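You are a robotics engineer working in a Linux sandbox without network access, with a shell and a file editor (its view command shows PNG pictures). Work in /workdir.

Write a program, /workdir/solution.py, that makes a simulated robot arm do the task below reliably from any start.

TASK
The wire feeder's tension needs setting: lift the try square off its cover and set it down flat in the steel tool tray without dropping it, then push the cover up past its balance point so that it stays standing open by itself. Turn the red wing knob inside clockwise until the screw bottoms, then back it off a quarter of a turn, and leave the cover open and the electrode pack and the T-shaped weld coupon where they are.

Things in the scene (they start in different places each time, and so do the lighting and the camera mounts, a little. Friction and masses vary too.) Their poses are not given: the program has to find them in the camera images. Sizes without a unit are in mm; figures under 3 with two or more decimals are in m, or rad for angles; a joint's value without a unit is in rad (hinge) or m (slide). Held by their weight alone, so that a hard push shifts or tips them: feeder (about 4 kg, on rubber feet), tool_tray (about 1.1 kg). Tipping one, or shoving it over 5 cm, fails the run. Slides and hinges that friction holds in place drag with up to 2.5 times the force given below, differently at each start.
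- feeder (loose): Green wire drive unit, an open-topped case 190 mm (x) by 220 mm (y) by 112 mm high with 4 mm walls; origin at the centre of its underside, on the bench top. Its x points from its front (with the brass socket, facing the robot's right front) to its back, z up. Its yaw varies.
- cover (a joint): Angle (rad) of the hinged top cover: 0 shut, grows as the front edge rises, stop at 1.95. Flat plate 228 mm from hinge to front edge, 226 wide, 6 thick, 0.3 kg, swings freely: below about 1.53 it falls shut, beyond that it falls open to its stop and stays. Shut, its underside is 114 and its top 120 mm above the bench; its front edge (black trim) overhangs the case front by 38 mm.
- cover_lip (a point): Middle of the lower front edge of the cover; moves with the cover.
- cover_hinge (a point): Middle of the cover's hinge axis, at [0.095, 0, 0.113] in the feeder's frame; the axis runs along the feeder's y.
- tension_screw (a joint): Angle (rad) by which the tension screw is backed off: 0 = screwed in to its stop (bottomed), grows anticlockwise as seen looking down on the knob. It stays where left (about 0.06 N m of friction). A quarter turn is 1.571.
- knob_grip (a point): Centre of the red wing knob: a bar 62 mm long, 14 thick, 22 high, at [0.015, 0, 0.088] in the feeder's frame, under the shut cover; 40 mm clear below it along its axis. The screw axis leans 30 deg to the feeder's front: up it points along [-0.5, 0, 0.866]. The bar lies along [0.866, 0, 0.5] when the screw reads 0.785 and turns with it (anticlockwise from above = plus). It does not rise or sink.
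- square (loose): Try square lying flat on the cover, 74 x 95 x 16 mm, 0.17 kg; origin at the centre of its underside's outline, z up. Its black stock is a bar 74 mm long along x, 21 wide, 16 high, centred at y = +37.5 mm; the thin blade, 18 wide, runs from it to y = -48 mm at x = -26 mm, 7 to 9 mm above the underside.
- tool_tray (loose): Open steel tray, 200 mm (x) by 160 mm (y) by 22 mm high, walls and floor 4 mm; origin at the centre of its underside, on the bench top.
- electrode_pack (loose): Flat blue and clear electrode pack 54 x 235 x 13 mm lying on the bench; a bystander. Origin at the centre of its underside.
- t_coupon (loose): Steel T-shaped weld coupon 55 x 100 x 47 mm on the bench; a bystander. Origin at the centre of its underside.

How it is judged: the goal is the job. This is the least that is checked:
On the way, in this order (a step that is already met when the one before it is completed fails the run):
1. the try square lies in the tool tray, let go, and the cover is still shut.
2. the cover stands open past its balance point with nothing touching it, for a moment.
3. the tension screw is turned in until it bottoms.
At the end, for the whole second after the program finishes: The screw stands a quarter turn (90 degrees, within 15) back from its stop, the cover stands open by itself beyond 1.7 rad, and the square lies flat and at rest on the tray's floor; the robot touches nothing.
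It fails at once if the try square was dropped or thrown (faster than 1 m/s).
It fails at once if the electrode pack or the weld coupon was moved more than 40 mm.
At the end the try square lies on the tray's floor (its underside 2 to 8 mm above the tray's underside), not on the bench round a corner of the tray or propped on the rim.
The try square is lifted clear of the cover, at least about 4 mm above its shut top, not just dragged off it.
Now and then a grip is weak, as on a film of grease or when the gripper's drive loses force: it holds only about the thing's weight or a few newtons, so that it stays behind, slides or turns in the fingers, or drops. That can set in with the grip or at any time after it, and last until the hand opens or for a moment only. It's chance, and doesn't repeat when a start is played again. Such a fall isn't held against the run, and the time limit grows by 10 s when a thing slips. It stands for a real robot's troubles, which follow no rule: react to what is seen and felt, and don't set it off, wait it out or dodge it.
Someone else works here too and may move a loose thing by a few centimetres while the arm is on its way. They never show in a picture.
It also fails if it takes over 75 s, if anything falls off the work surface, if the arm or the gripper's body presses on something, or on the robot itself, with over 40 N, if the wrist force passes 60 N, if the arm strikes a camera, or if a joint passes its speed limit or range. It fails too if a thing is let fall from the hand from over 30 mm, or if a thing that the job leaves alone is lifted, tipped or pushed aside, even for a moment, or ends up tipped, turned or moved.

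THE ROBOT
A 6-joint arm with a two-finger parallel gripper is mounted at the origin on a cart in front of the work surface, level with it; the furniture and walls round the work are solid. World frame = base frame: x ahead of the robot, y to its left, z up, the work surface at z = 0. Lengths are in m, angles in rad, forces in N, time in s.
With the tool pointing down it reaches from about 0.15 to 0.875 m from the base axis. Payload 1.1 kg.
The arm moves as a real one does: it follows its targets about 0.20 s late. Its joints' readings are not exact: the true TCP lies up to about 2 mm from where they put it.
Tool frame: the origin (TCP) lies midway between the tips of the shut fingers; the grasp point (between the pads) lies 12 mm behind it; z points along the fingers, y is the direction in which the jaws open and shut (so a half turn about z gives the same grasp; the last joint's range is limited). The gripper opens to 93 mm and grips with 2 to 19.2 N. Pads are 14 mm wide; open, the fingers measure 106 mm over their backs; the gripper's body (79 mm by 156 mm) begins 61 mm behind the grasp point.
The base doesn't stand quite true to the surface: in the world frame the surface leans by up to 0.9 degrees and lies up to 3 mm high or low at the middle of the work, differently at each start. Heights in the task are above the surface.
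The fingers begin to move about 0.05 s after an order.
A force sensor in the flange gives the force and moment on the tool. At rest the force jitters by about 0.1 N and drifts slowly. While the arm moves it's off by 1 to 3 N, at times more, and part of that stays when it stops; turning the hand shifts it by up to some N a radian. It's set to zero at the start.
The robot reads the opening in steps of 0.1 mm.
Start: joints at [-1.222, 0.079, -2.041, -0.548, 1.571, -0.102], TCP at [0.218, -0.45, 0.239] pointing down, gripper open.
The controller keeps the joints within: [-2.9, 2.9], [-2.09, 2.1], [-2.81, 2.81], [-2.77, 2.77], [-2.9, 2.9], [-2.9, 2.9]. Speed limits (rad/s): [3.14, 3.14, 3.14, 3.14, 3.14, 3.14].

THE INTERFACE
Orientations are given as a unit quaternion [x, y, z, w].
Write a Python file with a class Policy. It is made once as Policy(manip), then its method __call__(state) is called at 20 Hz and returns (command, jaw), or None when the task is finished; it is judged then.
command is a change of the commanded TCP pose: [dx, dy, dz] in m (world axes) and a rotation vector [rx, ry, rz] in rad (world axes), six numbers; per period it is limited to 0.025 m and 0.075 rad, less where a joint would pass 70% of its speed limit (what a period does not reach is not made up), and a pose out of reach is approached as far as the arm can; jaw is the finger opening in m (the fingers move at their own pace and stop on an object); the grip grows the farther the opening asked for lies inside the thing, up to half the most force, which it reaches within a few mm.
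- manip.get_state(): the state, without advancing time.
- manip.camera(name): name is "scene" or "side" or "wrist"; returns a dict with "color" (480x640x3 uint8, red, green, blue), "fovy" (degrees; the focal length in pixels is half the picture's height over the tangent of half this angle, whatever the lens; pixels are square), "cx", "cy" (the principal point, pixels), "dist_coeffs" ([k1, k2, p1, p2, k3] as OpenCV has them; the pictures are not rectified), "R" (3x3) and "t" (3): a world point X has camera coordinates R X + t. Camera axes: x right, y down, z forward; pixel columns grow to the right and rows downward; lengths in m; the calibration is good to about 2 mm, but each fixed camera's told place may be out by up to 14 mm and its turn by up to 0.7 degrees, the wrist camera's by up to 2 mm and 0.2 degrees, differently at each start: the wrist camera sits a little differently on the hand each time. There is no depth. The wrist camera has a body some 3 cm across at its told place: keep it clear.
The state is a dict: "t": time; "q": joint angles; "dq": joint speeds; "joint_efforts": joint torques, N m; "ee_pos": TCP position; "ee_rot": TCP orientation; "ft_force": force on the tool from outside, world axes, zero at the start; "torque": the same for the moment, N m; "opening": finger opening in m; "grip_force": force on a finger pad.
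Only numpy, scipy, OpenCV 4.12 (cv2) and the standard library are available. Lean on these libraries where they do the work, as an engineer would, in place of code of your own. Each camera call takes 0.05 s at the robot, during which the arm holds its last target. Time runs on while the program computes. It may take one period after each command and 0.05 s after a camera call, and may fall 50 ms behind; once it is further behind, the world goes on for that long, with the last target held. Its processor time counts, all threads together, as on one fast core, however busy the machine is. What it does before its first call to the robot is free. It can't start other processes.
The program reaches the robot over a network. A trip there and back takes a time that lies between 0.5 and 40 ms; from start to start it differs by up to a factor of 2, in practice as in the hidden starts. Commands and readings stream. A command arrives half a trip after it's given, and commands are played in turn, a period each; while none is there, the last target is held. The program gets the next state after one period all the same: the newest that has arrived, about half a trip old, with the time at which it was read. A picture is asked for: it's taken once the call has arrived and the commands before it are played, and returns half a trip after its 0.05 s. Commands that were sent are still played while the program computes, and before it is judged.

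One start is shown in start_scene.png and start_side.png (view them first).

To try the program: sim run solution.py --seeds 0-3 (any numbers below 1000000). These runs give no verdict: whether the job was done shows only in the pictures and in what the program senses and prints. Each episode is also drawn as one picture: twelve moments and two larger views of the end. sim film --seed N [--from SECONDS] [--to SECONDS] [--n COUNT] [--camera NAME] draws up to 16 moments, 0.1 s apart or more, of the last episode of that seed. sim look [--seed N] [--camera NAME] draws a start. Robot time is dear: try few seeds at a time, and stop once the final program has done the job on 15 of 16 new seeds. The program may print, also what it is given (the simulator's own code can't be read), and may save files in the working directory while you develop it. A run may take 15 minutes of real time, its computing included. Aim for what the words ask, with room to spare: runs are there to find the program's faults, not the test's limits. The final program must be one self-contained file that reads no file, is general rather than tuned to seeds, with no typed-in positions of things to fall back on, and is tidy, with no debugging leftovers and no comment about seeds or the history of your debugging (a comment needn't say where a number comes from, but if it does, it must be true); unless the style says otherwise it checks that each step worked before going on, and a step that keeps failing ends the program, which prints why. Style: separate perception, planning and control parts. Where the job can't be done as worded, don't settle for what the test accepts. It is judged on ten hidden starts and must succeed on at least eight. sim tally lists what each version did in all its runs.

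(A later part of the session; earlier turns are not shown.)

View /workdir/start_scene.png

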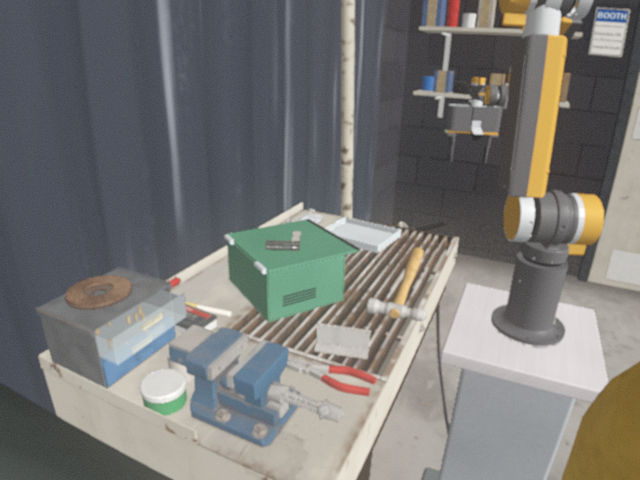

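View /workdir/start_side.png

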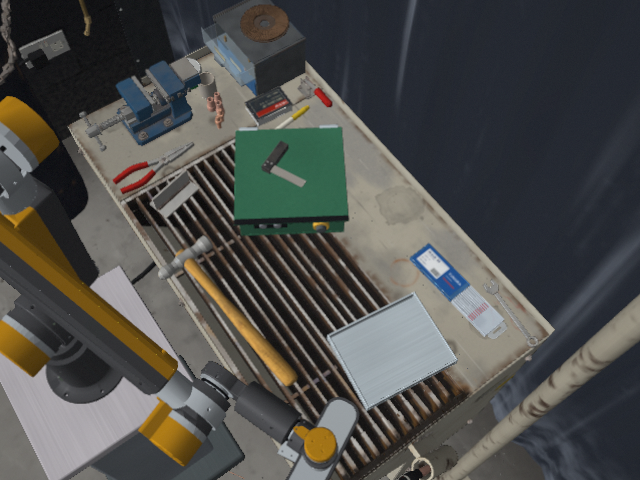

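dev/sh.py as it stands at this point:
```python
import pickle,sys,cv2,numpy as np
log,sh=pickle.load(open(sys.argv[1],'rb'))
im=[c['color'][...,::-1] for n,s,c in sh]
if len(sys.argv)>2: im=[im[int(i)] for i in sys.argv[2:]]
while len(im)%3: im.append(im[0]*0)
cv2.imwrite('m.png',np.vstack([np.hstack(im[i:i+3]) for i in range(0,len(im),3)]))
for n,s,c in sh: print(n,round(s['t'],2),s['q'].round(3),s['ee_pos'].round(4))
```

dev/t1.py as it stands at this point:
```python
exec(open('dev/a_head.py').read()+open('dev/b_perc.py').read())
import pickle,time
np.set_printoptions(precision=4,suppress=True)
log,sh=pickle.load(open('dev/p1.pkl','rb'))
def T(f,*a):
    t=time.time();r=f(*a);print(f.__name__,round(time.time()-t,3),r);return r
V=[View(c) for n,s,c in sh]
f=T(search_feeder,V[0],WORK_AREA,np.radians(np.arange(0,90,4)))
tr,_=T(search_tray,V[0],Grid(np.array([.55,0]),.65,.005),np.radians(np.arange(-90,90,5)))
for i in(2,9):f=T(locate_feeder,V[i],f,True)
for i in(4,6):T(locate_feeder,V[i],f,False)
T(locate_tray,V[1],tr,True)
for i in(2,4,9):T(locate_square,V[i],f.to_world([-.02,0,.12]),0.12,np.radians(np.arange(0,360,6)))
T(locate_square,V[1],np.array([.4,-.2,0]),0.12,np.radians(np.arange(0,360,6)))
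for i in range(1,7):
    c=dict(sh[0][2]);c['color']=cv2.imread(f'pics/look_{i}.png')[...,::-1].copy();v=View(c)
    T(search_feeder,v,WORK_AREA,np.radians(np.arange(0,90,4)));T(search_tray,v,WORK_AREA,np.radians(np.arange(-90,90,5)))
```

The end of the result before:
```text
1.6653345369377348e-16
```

```bash
cd /workdir; sim run dev/run.py --seeds 0; cat $(ls dev/rec/*.txt|tail -1); python3 dev/sh.py $(ls dev/rec/*.pkl|tail -1)
```

View /workdir/m.png

```text
seed 0: ran (30.29 s, 0.23 s of it while the program computed)
  peaks (forces smoothed over 0.04 s; joint_speed as a share of its limit): {'wrist_N': 5.53, 'joint_speed': 0.38}
  printed:
    touch True [ 0.0003 -0.0002 -0.0024]
    None
    /workdir/dev/rec/1799216943485763227.pkl
seed 0 drawn, picture: /workdir/pics/film_3_0.png
1 run
0.00 #0 search_tray (Pose(pos=array([ 0.4528, -0.2814,  0.    ]), yaw=(-0.2617993877991494)), 0.900603199005127)
2.93 #1 locate_feeder Pose(pos=array([0.5602, 0.0521, 0.0028]), yaw=(0.7095563224139699))
2.93 #1 locate_square (Pose(pos=array([0.5389, 0.0643, 0.1228]), yaw=(0.9773843811168246)), 0.8258379936218262)
4.05 #2 locate_square (Pose(pos=array([0.5397, 0.0637, 0.1228]), yaw=(0.9773843811168246)), 0.7175555229187012)
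4.75 #3 locate_square (Pose(pos=array([0.5397, 0.0637, 0.1228]), yaw=(0.9773843811168246)), 0.6694210529327392)
6.60 #4 locate_square (Pose(pos=array([0.5397, 0.0637, 0.1548]), yaw=(0.9773843811168246)), 0.5783649444580078)
8.61 #5 search_tray (Pose(pos=array([ 0.4684, -0.2872,  0.    ]), yaw=(-0.2617993877991494)), 0.7499848365783691)
8.61 #5 locate_tray Pose(pos=array([ 0.4672, -0.2859,  0.0037]), yaw=(-0.24750387785493938))
9.71 #6 search_tray (Pose(pos=array([ 0.4661, -0.2841,  0.0037]), yaw=(-0.24750387785493938)), 0.5739474296569824)
9.71 #6 locate_tray Pose(pos=array([ 0.4674, -0.2861,  0.0033]), yaw=(-0.24805215358751648))
13.46 #7 locate_square (Pose(pos=array([ 0.4669, -0.2922,  0.0073]), yaw=(-0.26550544610745974)), 0.6602478981018066)
15.66 #8 locate_feeder Pose(pos=array([0.5615, 0.0534, 0.0022]), yaw=(0.7075084596630166))
16.81 #9 locate_feeder None
side 0.0 [-1.222  0.079 -2.041 -0.548  1.571 -0.102] [ 0.2178 -0.4499  0.2381]
wrist 2.93 [-0.011  0.097 -1.836 -0.363  1.571 -0.671] [0.5359 0.0455 0.3004]
wrist 4.05 [ 0.064  0.216 -2.08  -0.727  1.572 -0.912] [0.5079 0.084  0.178 ]
wrist 4.75 [ 0.064  0.275 -2.106 -0.811  1.572 -0.914] [0.5081 0.0841 0.1492]
wrist 6.6 [ 0.063  0.256 -2.099 -0.784  1.572 -0.914] [0.5079 0.0836 0.158 ]
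wrist 8.61 [-0.596  0.274 -2.074 -0.779  1.571 -0.336] [ 0.4602 -0.2503  0.1581]
wrist 9.71 [-0.59   0.494 -2.082 -1.006  1.571 -0.341] [ 0.4736 -0.2554  0.0722]
wrist 13.46 [-0.589  0.307 -2.031 -0.767  1.571 -0.341] [ 0.474  -0.2553  0.1567]
wrist 15.66 [-0.619  0.142 -2.505 -1.093  2.356 -1.549] [ 0.4244 -0.0649  0.1632]
wrist 16.81 [-0.56   0.533 -2.496 -1.53   2.355 -1.471] [ 0.4421 -0.0492  0.0784]
wrist 22.41 [-0.151  0.191 -2.197 -1.089  1.873 -0.818] [0.5353 0.0308 0.211 ]
wrist 23.11 [-0.129  0.302 -2.197 -1.206  1.865 -0.794] [0.5458 0.0398 0.1743]
wrist 23.81 [-0.105  0.421 -2.18  -1.315  1.858 -0.771] [0.5581 0.0501 0.1377]
side 23.81 [-0.105  0.421 -2.18  -1.315  1.858 -0.771] [0.5581 0.0501 0.1377]
scene 23.81 [-0.105  0.421 -2.18  -1.315  1.858 -0.771] [0.5581 0.0501 0.1377]
scene 27.07 [ 0.849 -0.012 -1.729 -0.148  1.571 -0.051] [0.3006 0.4187 0.3804]
scene 28.87 [ 0.851 -0.01  -1.725 -0.146  1.572 -1.147] [0.3    0.4198 0.3804]
```

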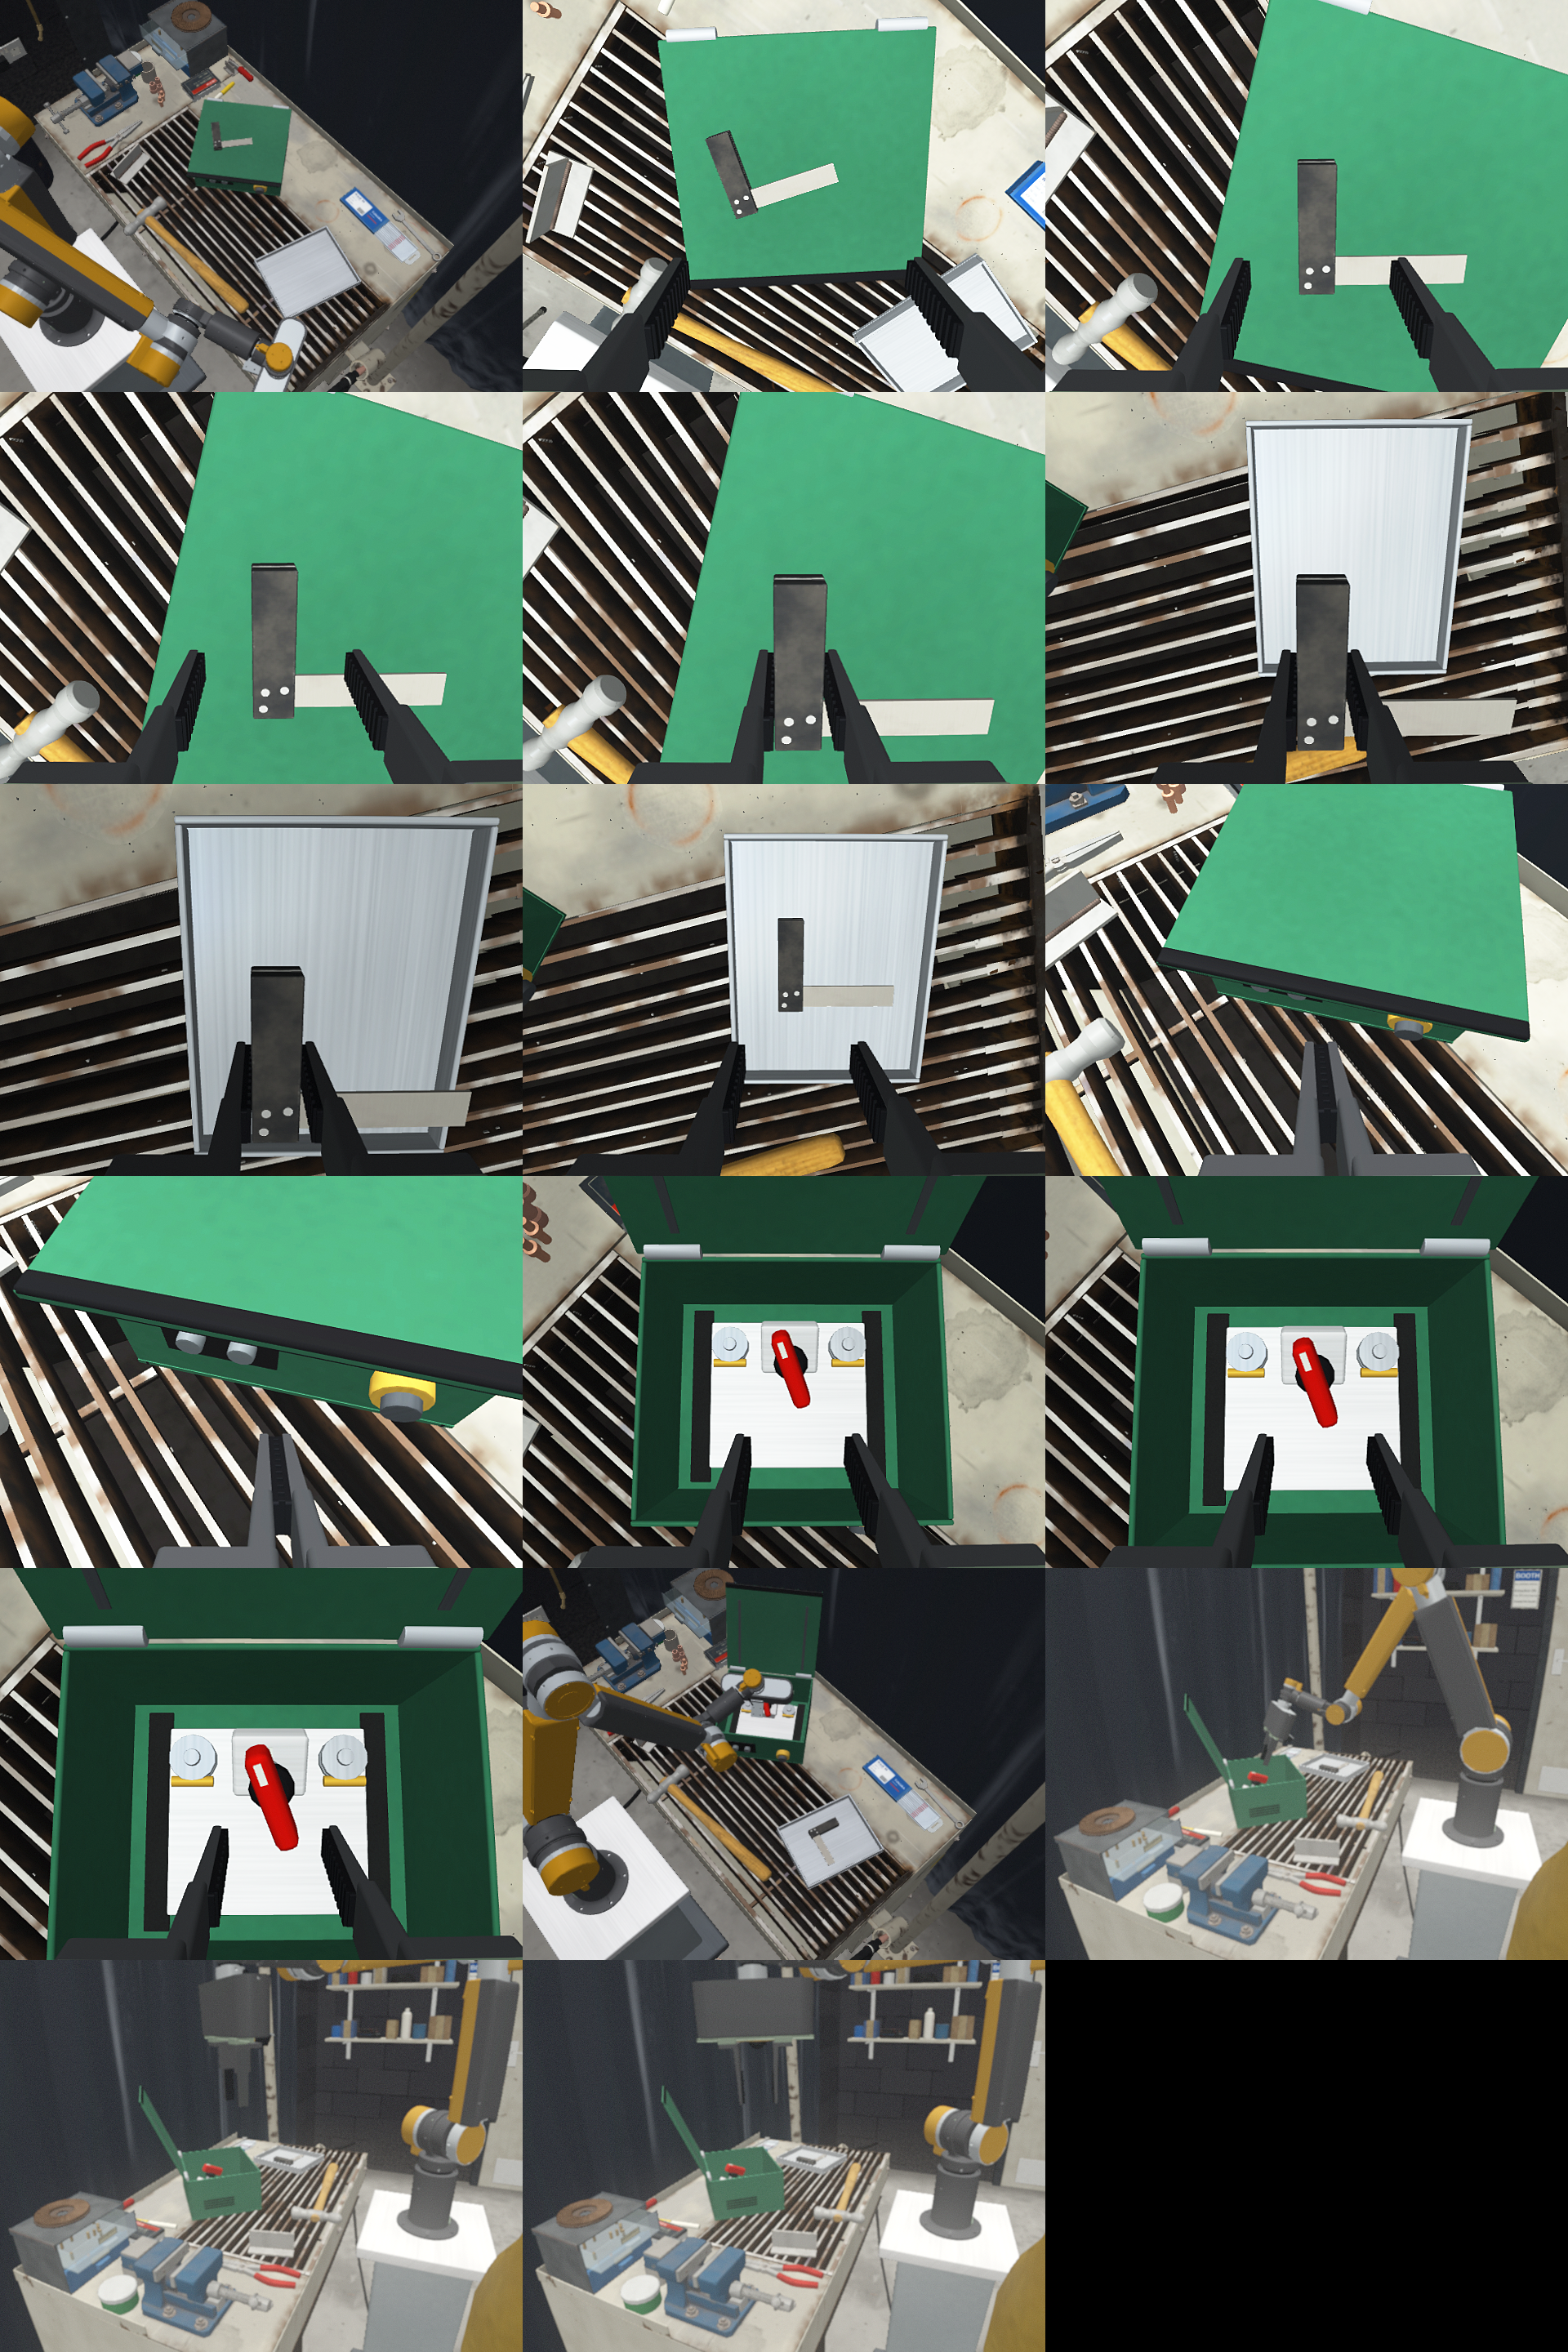

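```bash
cd /workdir; python3 - <<'E'
import pickle,cv2,numpy as np,glob
np.set_printoptions(precision=3,suppress=True,linewidth=150)
log,sh=pickle.load(open(sorted(glob.glob('dev/rec/*.pkl'))[-1],'rb'))
I=lambda i:sh[i][2]['color'][...,::-1]
z=lambda i,y,x:cv2.resize(I(i)[y:y+160,x:x+200],None,fx=4,fy=4,interpolation=cv2.INTER_CUBIC)
cv2.imwrite('m.png',np.vstack([np.hstack([z(15,0,190),z(16,0,190)]),np.hstack([z(12,200,230),z(13,100,200)])]))
for s in log:
    if 4.7<s['t']<6.6 or 10.9<s['t']<12.2 or (17<s['t']<21.5 and round(s['t']*20)%3==0): print('%.2f'%s['t'],(s['cp']*1e3)[2].round(1),(s['ee_pos']*1e3)[2].round(1),s['ft_force'],round(s['opening'],4),round(s['grip_force'],2))
E
```

View /workdir/m.png

```text
4.75 146.3 149.2 [-7.494 -8.556  0.467] 0.06 0.0
4.85 144.3 149.2 [-7.46  -8.56  -0.038] 0.06 0.0
4.90 142.3 149.0 [-7.366 -8.166  0.11 ] 0.06 0.0
4.95 140.3 148.5 [-7.309 -7.934  0.078] 0.06 0.0
5.00 138.3 147.3 [-7.44  -8.396  0.258] 0.06 0.0
5.05 136.3 145.7 [-7.429 -8.444  0.307] 0.06 0.0
5.10 134.3 143.9 [-7.802 -8.284 -0.218] 0.06 0.0
5.15 132.3 141.9 [-8.244 -8.563 -0.265] 0.06 0.0
5.20 130.3 139.9 [-7.597 -8.765 -0.203] 0.06 0.0
5.25 128.3 137.9 [-7.512 -9.296  0.254] 0.06 0.0
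5.30 126.3 135.9 [-6.766 -8.143 -0.326] 0.06 0.0
5.35 126.3 134.0 [-7.155 -7.846  0.776] 0.06 0.0
5.40 126.3 132.0 [-7.557 -7.866 -0.452] 0.06 0.0
5.45 126.3 130.1 [-7.438 -8.436  0.317] 0.06 0.0
5.50 126.3 128.6 [-7.621 -8.534 -0.38 ] 0.06 0.0
5.55 126.3 127.7 [-7.176 -8.349  0.506] 0.06 0.0
5.60 126.3 127.3 [-7.575 -8.574 -0.056] 0.06 0.0
5.65 126.3 127.1 [-7.616 -8.138  0.261] 0.0536 0.0
5.70 126.3 127.0 [-7.574 -8.175  0.005] 0.0417 0.0
5.75 126.3 127.0 [-7.229 -8.425 -0.075] 0.0278 0.0
5.80 126.3 127.0 [-7.26  -8.314  0.183] 0.0199 9.6
5.85 127.4 127.0 [-7.646 -8.392  0.489] 0.0199 9.6
5.90 130.8 127.0 [-7.733 -8.29   0.747] 0.0199 9.6
5.95 136.4 127.0 [-7.6   -8.39   0.604] 0.0199 9.6
6.00 142.3 127.0 [-5.904 -8.042  0.965] 0.0199 9.6
6.05 148.3 127.0 [-7.261 -8.295 -1.66 ] 0.0199 9.6
6.10 153.9 128.4 [-7.384 -7.529 -2.783] 0.0199 9.6
6.15 157.2 132.3 [-7.333 -8.056 -2.386] 0.0199 9.6
6.20 158.3 137.8 [-7.242 -8.369 -2.051] 0.0199 9.6
6.25 158.3 143.7 [-7.944 -8.321 -1.851] 0.0199 9.6
6.30 158.3 149.2 [-7.97  -8.734 -1.605] 0.0199 9.6
6.35 158.3 153.3 [-7.304 -8.26  -1.109] 0.0199 9.6
6.40 158.3 155.8 [-7.387 -8.486 -1.983] 0.0199 9.6
6.45 158.3 157.1 [-7.447 -8.08  -1.984] 0.0199 9.6
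6.50 158.3 157.6 [-7.452 -8.098 -2.022] 0.0199 9.6
6.55 158.3 157.9 [-7.461 -8.441 -2.147] 0.0199 9.6
10.91 16.1 20.1 [-4.775 -1.203 -1.57 ] 0.0199 9.6
10.96 15.4 19.3 [-5.031 -1.093 -2.024] 0.0199 9.6
11.01 14.6 18.5 [-5.168 -1.217 -1.894] 0.0199 9.6
11.06 13.9 17.7 [-5.012 -1.483 -1.669] 0.0199 9.6
11.11 13.2 16.9 [-5.678 -1.494 -1.975] 0.0199 9.6
11.16 12.4 16.1 [-5.939 -1.092 -1.904] 0.0199 9.6
11.21 11.7 15.3 [-5.549 -0.963 -2.08 ] 0.0199 9.6
11.26 10.9 14.6 [-5.814 -1.718 -1.627] 0.0199 9.6
11.31 10.2 13.8 [-5.723 -1.409 -1.873] 0.0199 9.6
11.36 9.5 13.0 [-5.844 -1.211 -1.789] 0.0199 9.6
11.41 8.7 12.2 [-5.226 -1.62  -1.929] 0.0199 9.6
11.46 8.0 11.5 [-4.922 -1.413 -1.805] 0.0199 9.6
11.51 7.2 10.8 [-5.306 -1.142 -2.109] 0.0199 9.6
11.56 6.5 10.2 [-5.51  -1.244 -1.38 ] 0.0199 9.6
11.61 5.8 9.5 [-5.649 -1.224 -1.515] 0.0199 9.6
11.66 5.0 8.8 [-5.362 -1.26  -0.664] 0.0199 9.6
11.71 8.4 8.4 [-6.357 -0.533  3.782] 0.0199 9.61
11.76 8.4 8.4 [-6.432 -0.677  5.537] 0.0199 9.61
11.81 8.4 8.4 [-6.139 -0.527  4.925] 0.0199 9.61
11.86 8.4 8.4 [-5.354 -0.669  5.094] 0.0199 9.61
11.91 8.4 8.4 [-5.631 -1.016  5.899] 0.0199 9.61
11.96 8.4 8.4 [-3.983 -1.646  3.26 ] 0.0199 9.61
12.01 8.4 7.9 [-5.321 -1.656 -0.562] 0.0263 0.0
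12.06 8.4 7.8 [-5.006 -1.21  -0.123] 0.0372 0.0
12.11 8.4 7.9 [-5.103 -1.44  -0.08 ] 0.0422 0.0
12.16 8.4 8.1 [-5.271 -1.008 -0.231] 0.0441 0.0
17.11 76.5 77.9 [-6.623 -6.526 -2.551] 0.0005 0.0
17.26 76.0 77.4 [-6.555 -7.01  -3.518] 0.0005 0.0
17.41 75.6 76.7 [-6.354 -6.887 -4.123] 0.0005 0.0
17.56 75.8 76.0 [-6.784 -6.158 -4.661] 0.0005 0.0
17.71 78.4 75.9 [-6.963 -6.491 -3.68 ] 0.0005 0.0
17.86 84.2 76.6 [-6.457 -5.916 -4.133] 0.0005 0.0
18.01 93.2 81.3 [-6.249 -6.389 -3.739] 0.0005 0.0
18.16 105.5 88.4 [-6.426 -6.704 -6.023] 0.0005 0.62
18.31 121.0 99.0 [-6.432 -7.036 -5.273] 0.0005 0.62
18.46 139.7 112.8 [-6.431 -6.699 -5.516] 0.0005 0.63
18.61 161.3 129.3 [-6.832 -6.25  -5.938] 0.0005 0.63
18.76 185.0 148.8 [-6.353 -6.504 -4.905] 0.0005 0.64
18.91 208.0 171.2 [-5.856 -6.847 -5.548] 0.0005 0.64
19.06 229.7 194.4 [-6.822 -7.105 -5.233] 0.0005 0.63
19.21 249.8 216.6 [-6.695 -6.65  -4.902] 0.0005 0.62
19.36 268.0 237.7 [-7.205 -7.378 -7.056] 0.0005 0.62
19.51 284.0 257.3 [-6.191 -7.149 -5.204] 0.0005 0.63
19.66 297.6 274.7 [-7.092 -6.033 -5.668] 0.0005 0.64
19.81 308.7 291.2 [-6.595 -7.226 -5.571] 0.0005 0.54
19.96 316.7 304.0 [-6.76  -7.207 -4.075] 0.0005 0.46
20.11 321.6 313.8 [-5.949 -8.123 -4.415] 0.0005 0.36
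20.26 324.1 320.6 [-6.289 -6.999 -3.96 ] 0.0005 0.26
20.41 325.1 324.6 [-6.767 -6.224 -3.999] 0.0005 0.18
20.56 325.2 325.8 [-6.385 -6.544 -3.668] 0.0005 0.1
20.71 324.9 325.9 [-6.267 -6.327 -4.224] 0.0005 0.04
20.86 324.5 325.5 [-6.224 -7.053 -3.319] 0.0005 0.0
21.01 324.4 325.1 [-6.756 -6.29  -3.575] 0.0005 0.0
21.16 324.4 324.8 [-6.299 -6.741 -3.501] 0.0005 0.0
21.31 316.4 324.8 [-6.842 -6.447 -3.669] 0.0069 0.0
21.46 292.4 320.0 [-6.098 -5.74  -3.449] 0.0371 0.0
```

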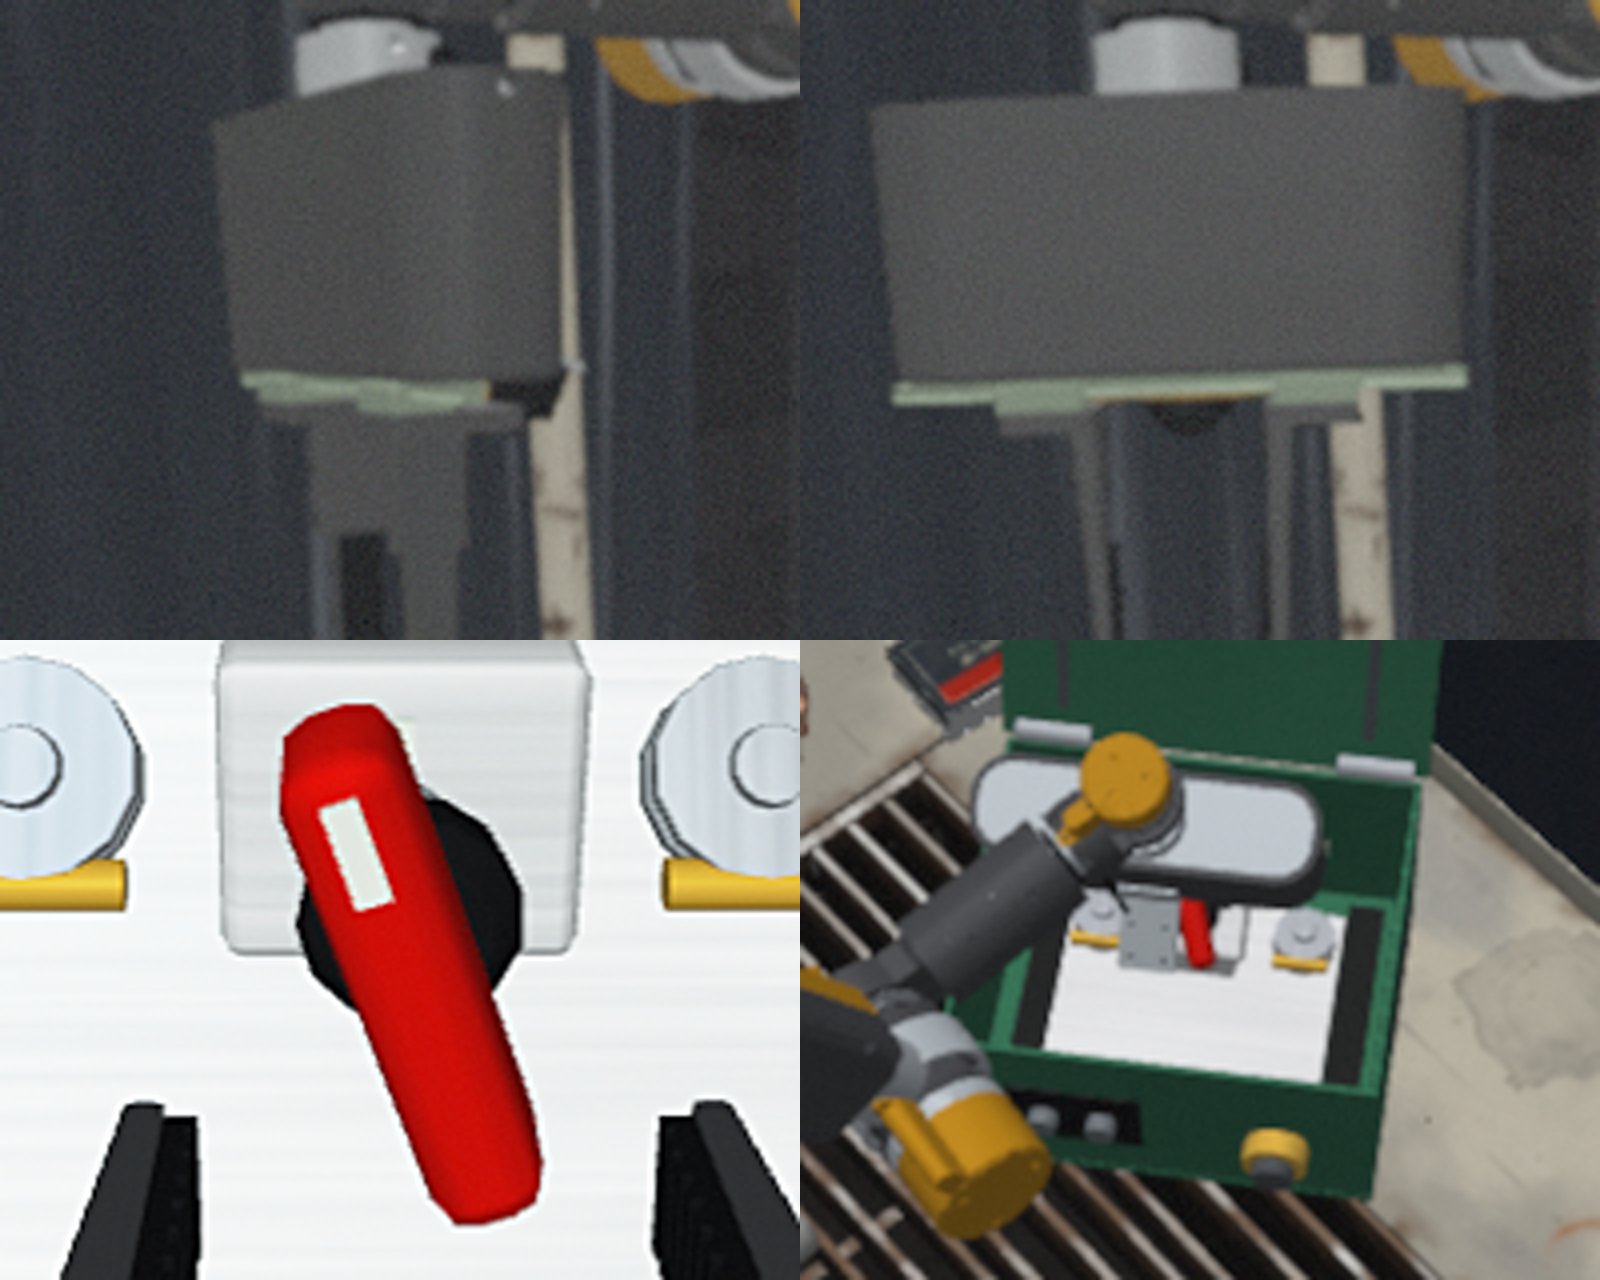

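```bash
cd /workdir; cat >> dev/b_perc.py <<'E'
def locate_open_case(view, guess):
    """Pose of the feeder from the outer edge of its rim, with the cover open."""
    rim = (-CASE_HALF_LENGTH, CASE_HALF_LENGTH, -CASE_HALF_WIDTH, CASE_HALF_WIDTH)
    green = cv2.blur(100 * view.coloured(1, 0.15).astype(np.float32), (3, 3))
    return fit_rectangle(view, green, guess, rim, CASE_TOP, (24, 6), 40, False)


def locate_knob(view, feeder):
    """(centre, screw reading modulo a half turn) from the red bar's outline, or None if it isn't seen."""
    guess = feeder.to_world(KNOB)
    scale = view.focal / np.linalg.norm(guess - view.eye)
    _, labels, stats, centres = cv2.connectedComponentsWithStats(view.coloured(0, 0.5).astype(np.uint8))
    away = np.linalg.norm(centres - view.project(guess), axis=1) / scale
    area = np.where(away < 0.07, stats[:, cv2.CC_STAT_AREA] / scale ** 2, 0)[1:]
    if not area.size or area.max() < 0.0004:
        return None
    outline = cv2.convexHull(cv2.findNonZero((labels == area.argmax() + 1).astype(np.uint8)))[:, 0]
    fan = np.linspace(0, 2 * np.pi, 48, endpoint=False)
    directions = np.array([np.cos(fan), np.sin(fan)])
    extents = (outline @ directions).max(axis=0) + 0.5
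    core = box_corners(KNOB_ROUNDING - KNOB_HALF_SIZE, KNOB_HALF_SIZE - KNOB_ROUNDING)

    def misfit(x):
        bar = Rotation.from_euler("ZYZ", [feeder.yaw, -SCREW_LEAN, x[2] - SCREW_ALONG_X])
        pixels = view.project(bar.apply(core) + [x[0], x[1], guess[2]])
        return ((pixels @ directions).max(axis=0) - extents) / scale + KNOB_ROUNDING

    starts = [np.r_[guess[:2], angle] for angle in (0, np.pi / 3, 2 * np.pi / 3)]
    fit = min((least_squares(misfit, x, x_scale=[1, 1, 30], max_nfev=15) for x in starts), key=lambda f: f.cost)
    if np.sqrt(np.mean(fit.fun ** 2)) > 0.002:
        return None
    return np.r_[fit.x[:2], guess[2]], fit.x[2] % np.pi


E
sed -i 's/^KNOB_HALF_SIZE = .*/KNOB_HALF_SIZE, KNOB_ROUNDING = np.array([0.031, 0.007, 0.011]), 0.004/' dev/a_head.py
cat > dev/t2.py <<'E'
exec(open('dev/a_head.py').read()+open('dev/b_perc.py').read().replace('    if np.sqrt(np.mean(fit','    print(np.sqrt(np.mean(fit.fun**2)),fit.fun.mean())\n    if np.sqrt(np.mean(fit'))
import pickle,time,glob
np.set_printoptions(precision=4,suppress=True)
log,sh=pickle.load(open(sorted(glob.glob('dev/rec/*.pkl'))[0],'rb'))
def T(f,*a):
    t=time.time();r=f(*a);print(f.__name__,round(time.time()-t,3),r);return r
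V=[View(c) for n,s,c in sh]
f=Pose(np.array([.5615,.0534,.0022]),.7075);print(f.to_world(KNOB))
for i in(10,11,12): T(locate_knob,V[i],f);T(locate_open_case,V[i],f);T(locate_open_case,V[i],Pose(f.pos+[.003,0,0],f.yaw+.08))
out=[]
for i in(1,4,7):
    v=V[i];light=v.brightness;white=np.percentile(light[::4,::4],99);grey=np.ptp(v.image,axis=2)<.22*light+6
    print(white)
    out.append(np.dstack([grey&(light>.17*white)&(light<.62*white),grey&(light>.66*white),0*light])*255)
cv2.imwrite('m.png',np.hstack(out))
for i,(y,x) in((1,(210,252)),(4,(300,338)),(7,(200,328))): print(np.percentile(V[i].brightness[y-25:y+25,x-6:x+6],[2,50,98]))
E
python3 dev/t2.py
```

View /workdir/m.png

```text
[0.5729 0.0631 0.0902]
0.0007267435746988532 0.0006857510340239345
locate_knob 0.045 (array([0.5719, 0.0616, 0.0902]), np.float64(1.1203736925789503))
locate_open_case 0.043 Pose(pos=array([0.5604, 0.052 , 0.0029]), yaw=np.float64(0.7094513203084686))
locate_open_case 0.031 Pose(pos=array([0.5603, 0.0521, 0.003 ]), yaw=np.float64(0.7095257477096371))
0.0006020972376362667 0.0005618942619183573
locate_knob 0.023 (array([0.5719, 0.0614, 0.0902]), np.float64(1.1190162520175493))
locate_open_case 0.032 Pose(pos=array([0.5604, 0.0519, 0.0031]), yaw=np.float64(0.7091625770784556))
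locate_open_case 0.048 Pose(pos=array([0.5603, 0.0519, 0.0031]), yaw=np.float64(0.7085217487600743))
0.0005418017955846704 0.0004986504897254827
locate_knob 0.029 (array([0.572 , 0.0613, 0.0902]), np.float64(1.1203318783927214))
locate_open_case 0.034 Pose(pos=array([0.5604, 0.0519, 0.0033]), yaw=np.float64(0.7088854196465157))
locate_open_case 0.027 Pose(pos=array([0.5604, 0.0519, 0.0033]), yaw=np.float64(0.709426290666437))
254.54399
249.83212
233.879
[ 87.1767  96.544  105.0338]
[ 86.174   93.7805 102.2043]
[59.9281 71.4785 79.142 ]
[ WARN:0@1.123] global loadsave.cpp:1063 imwrite_ Unsupported depth image for selected encoder is fallbacked to CV_8U.
```

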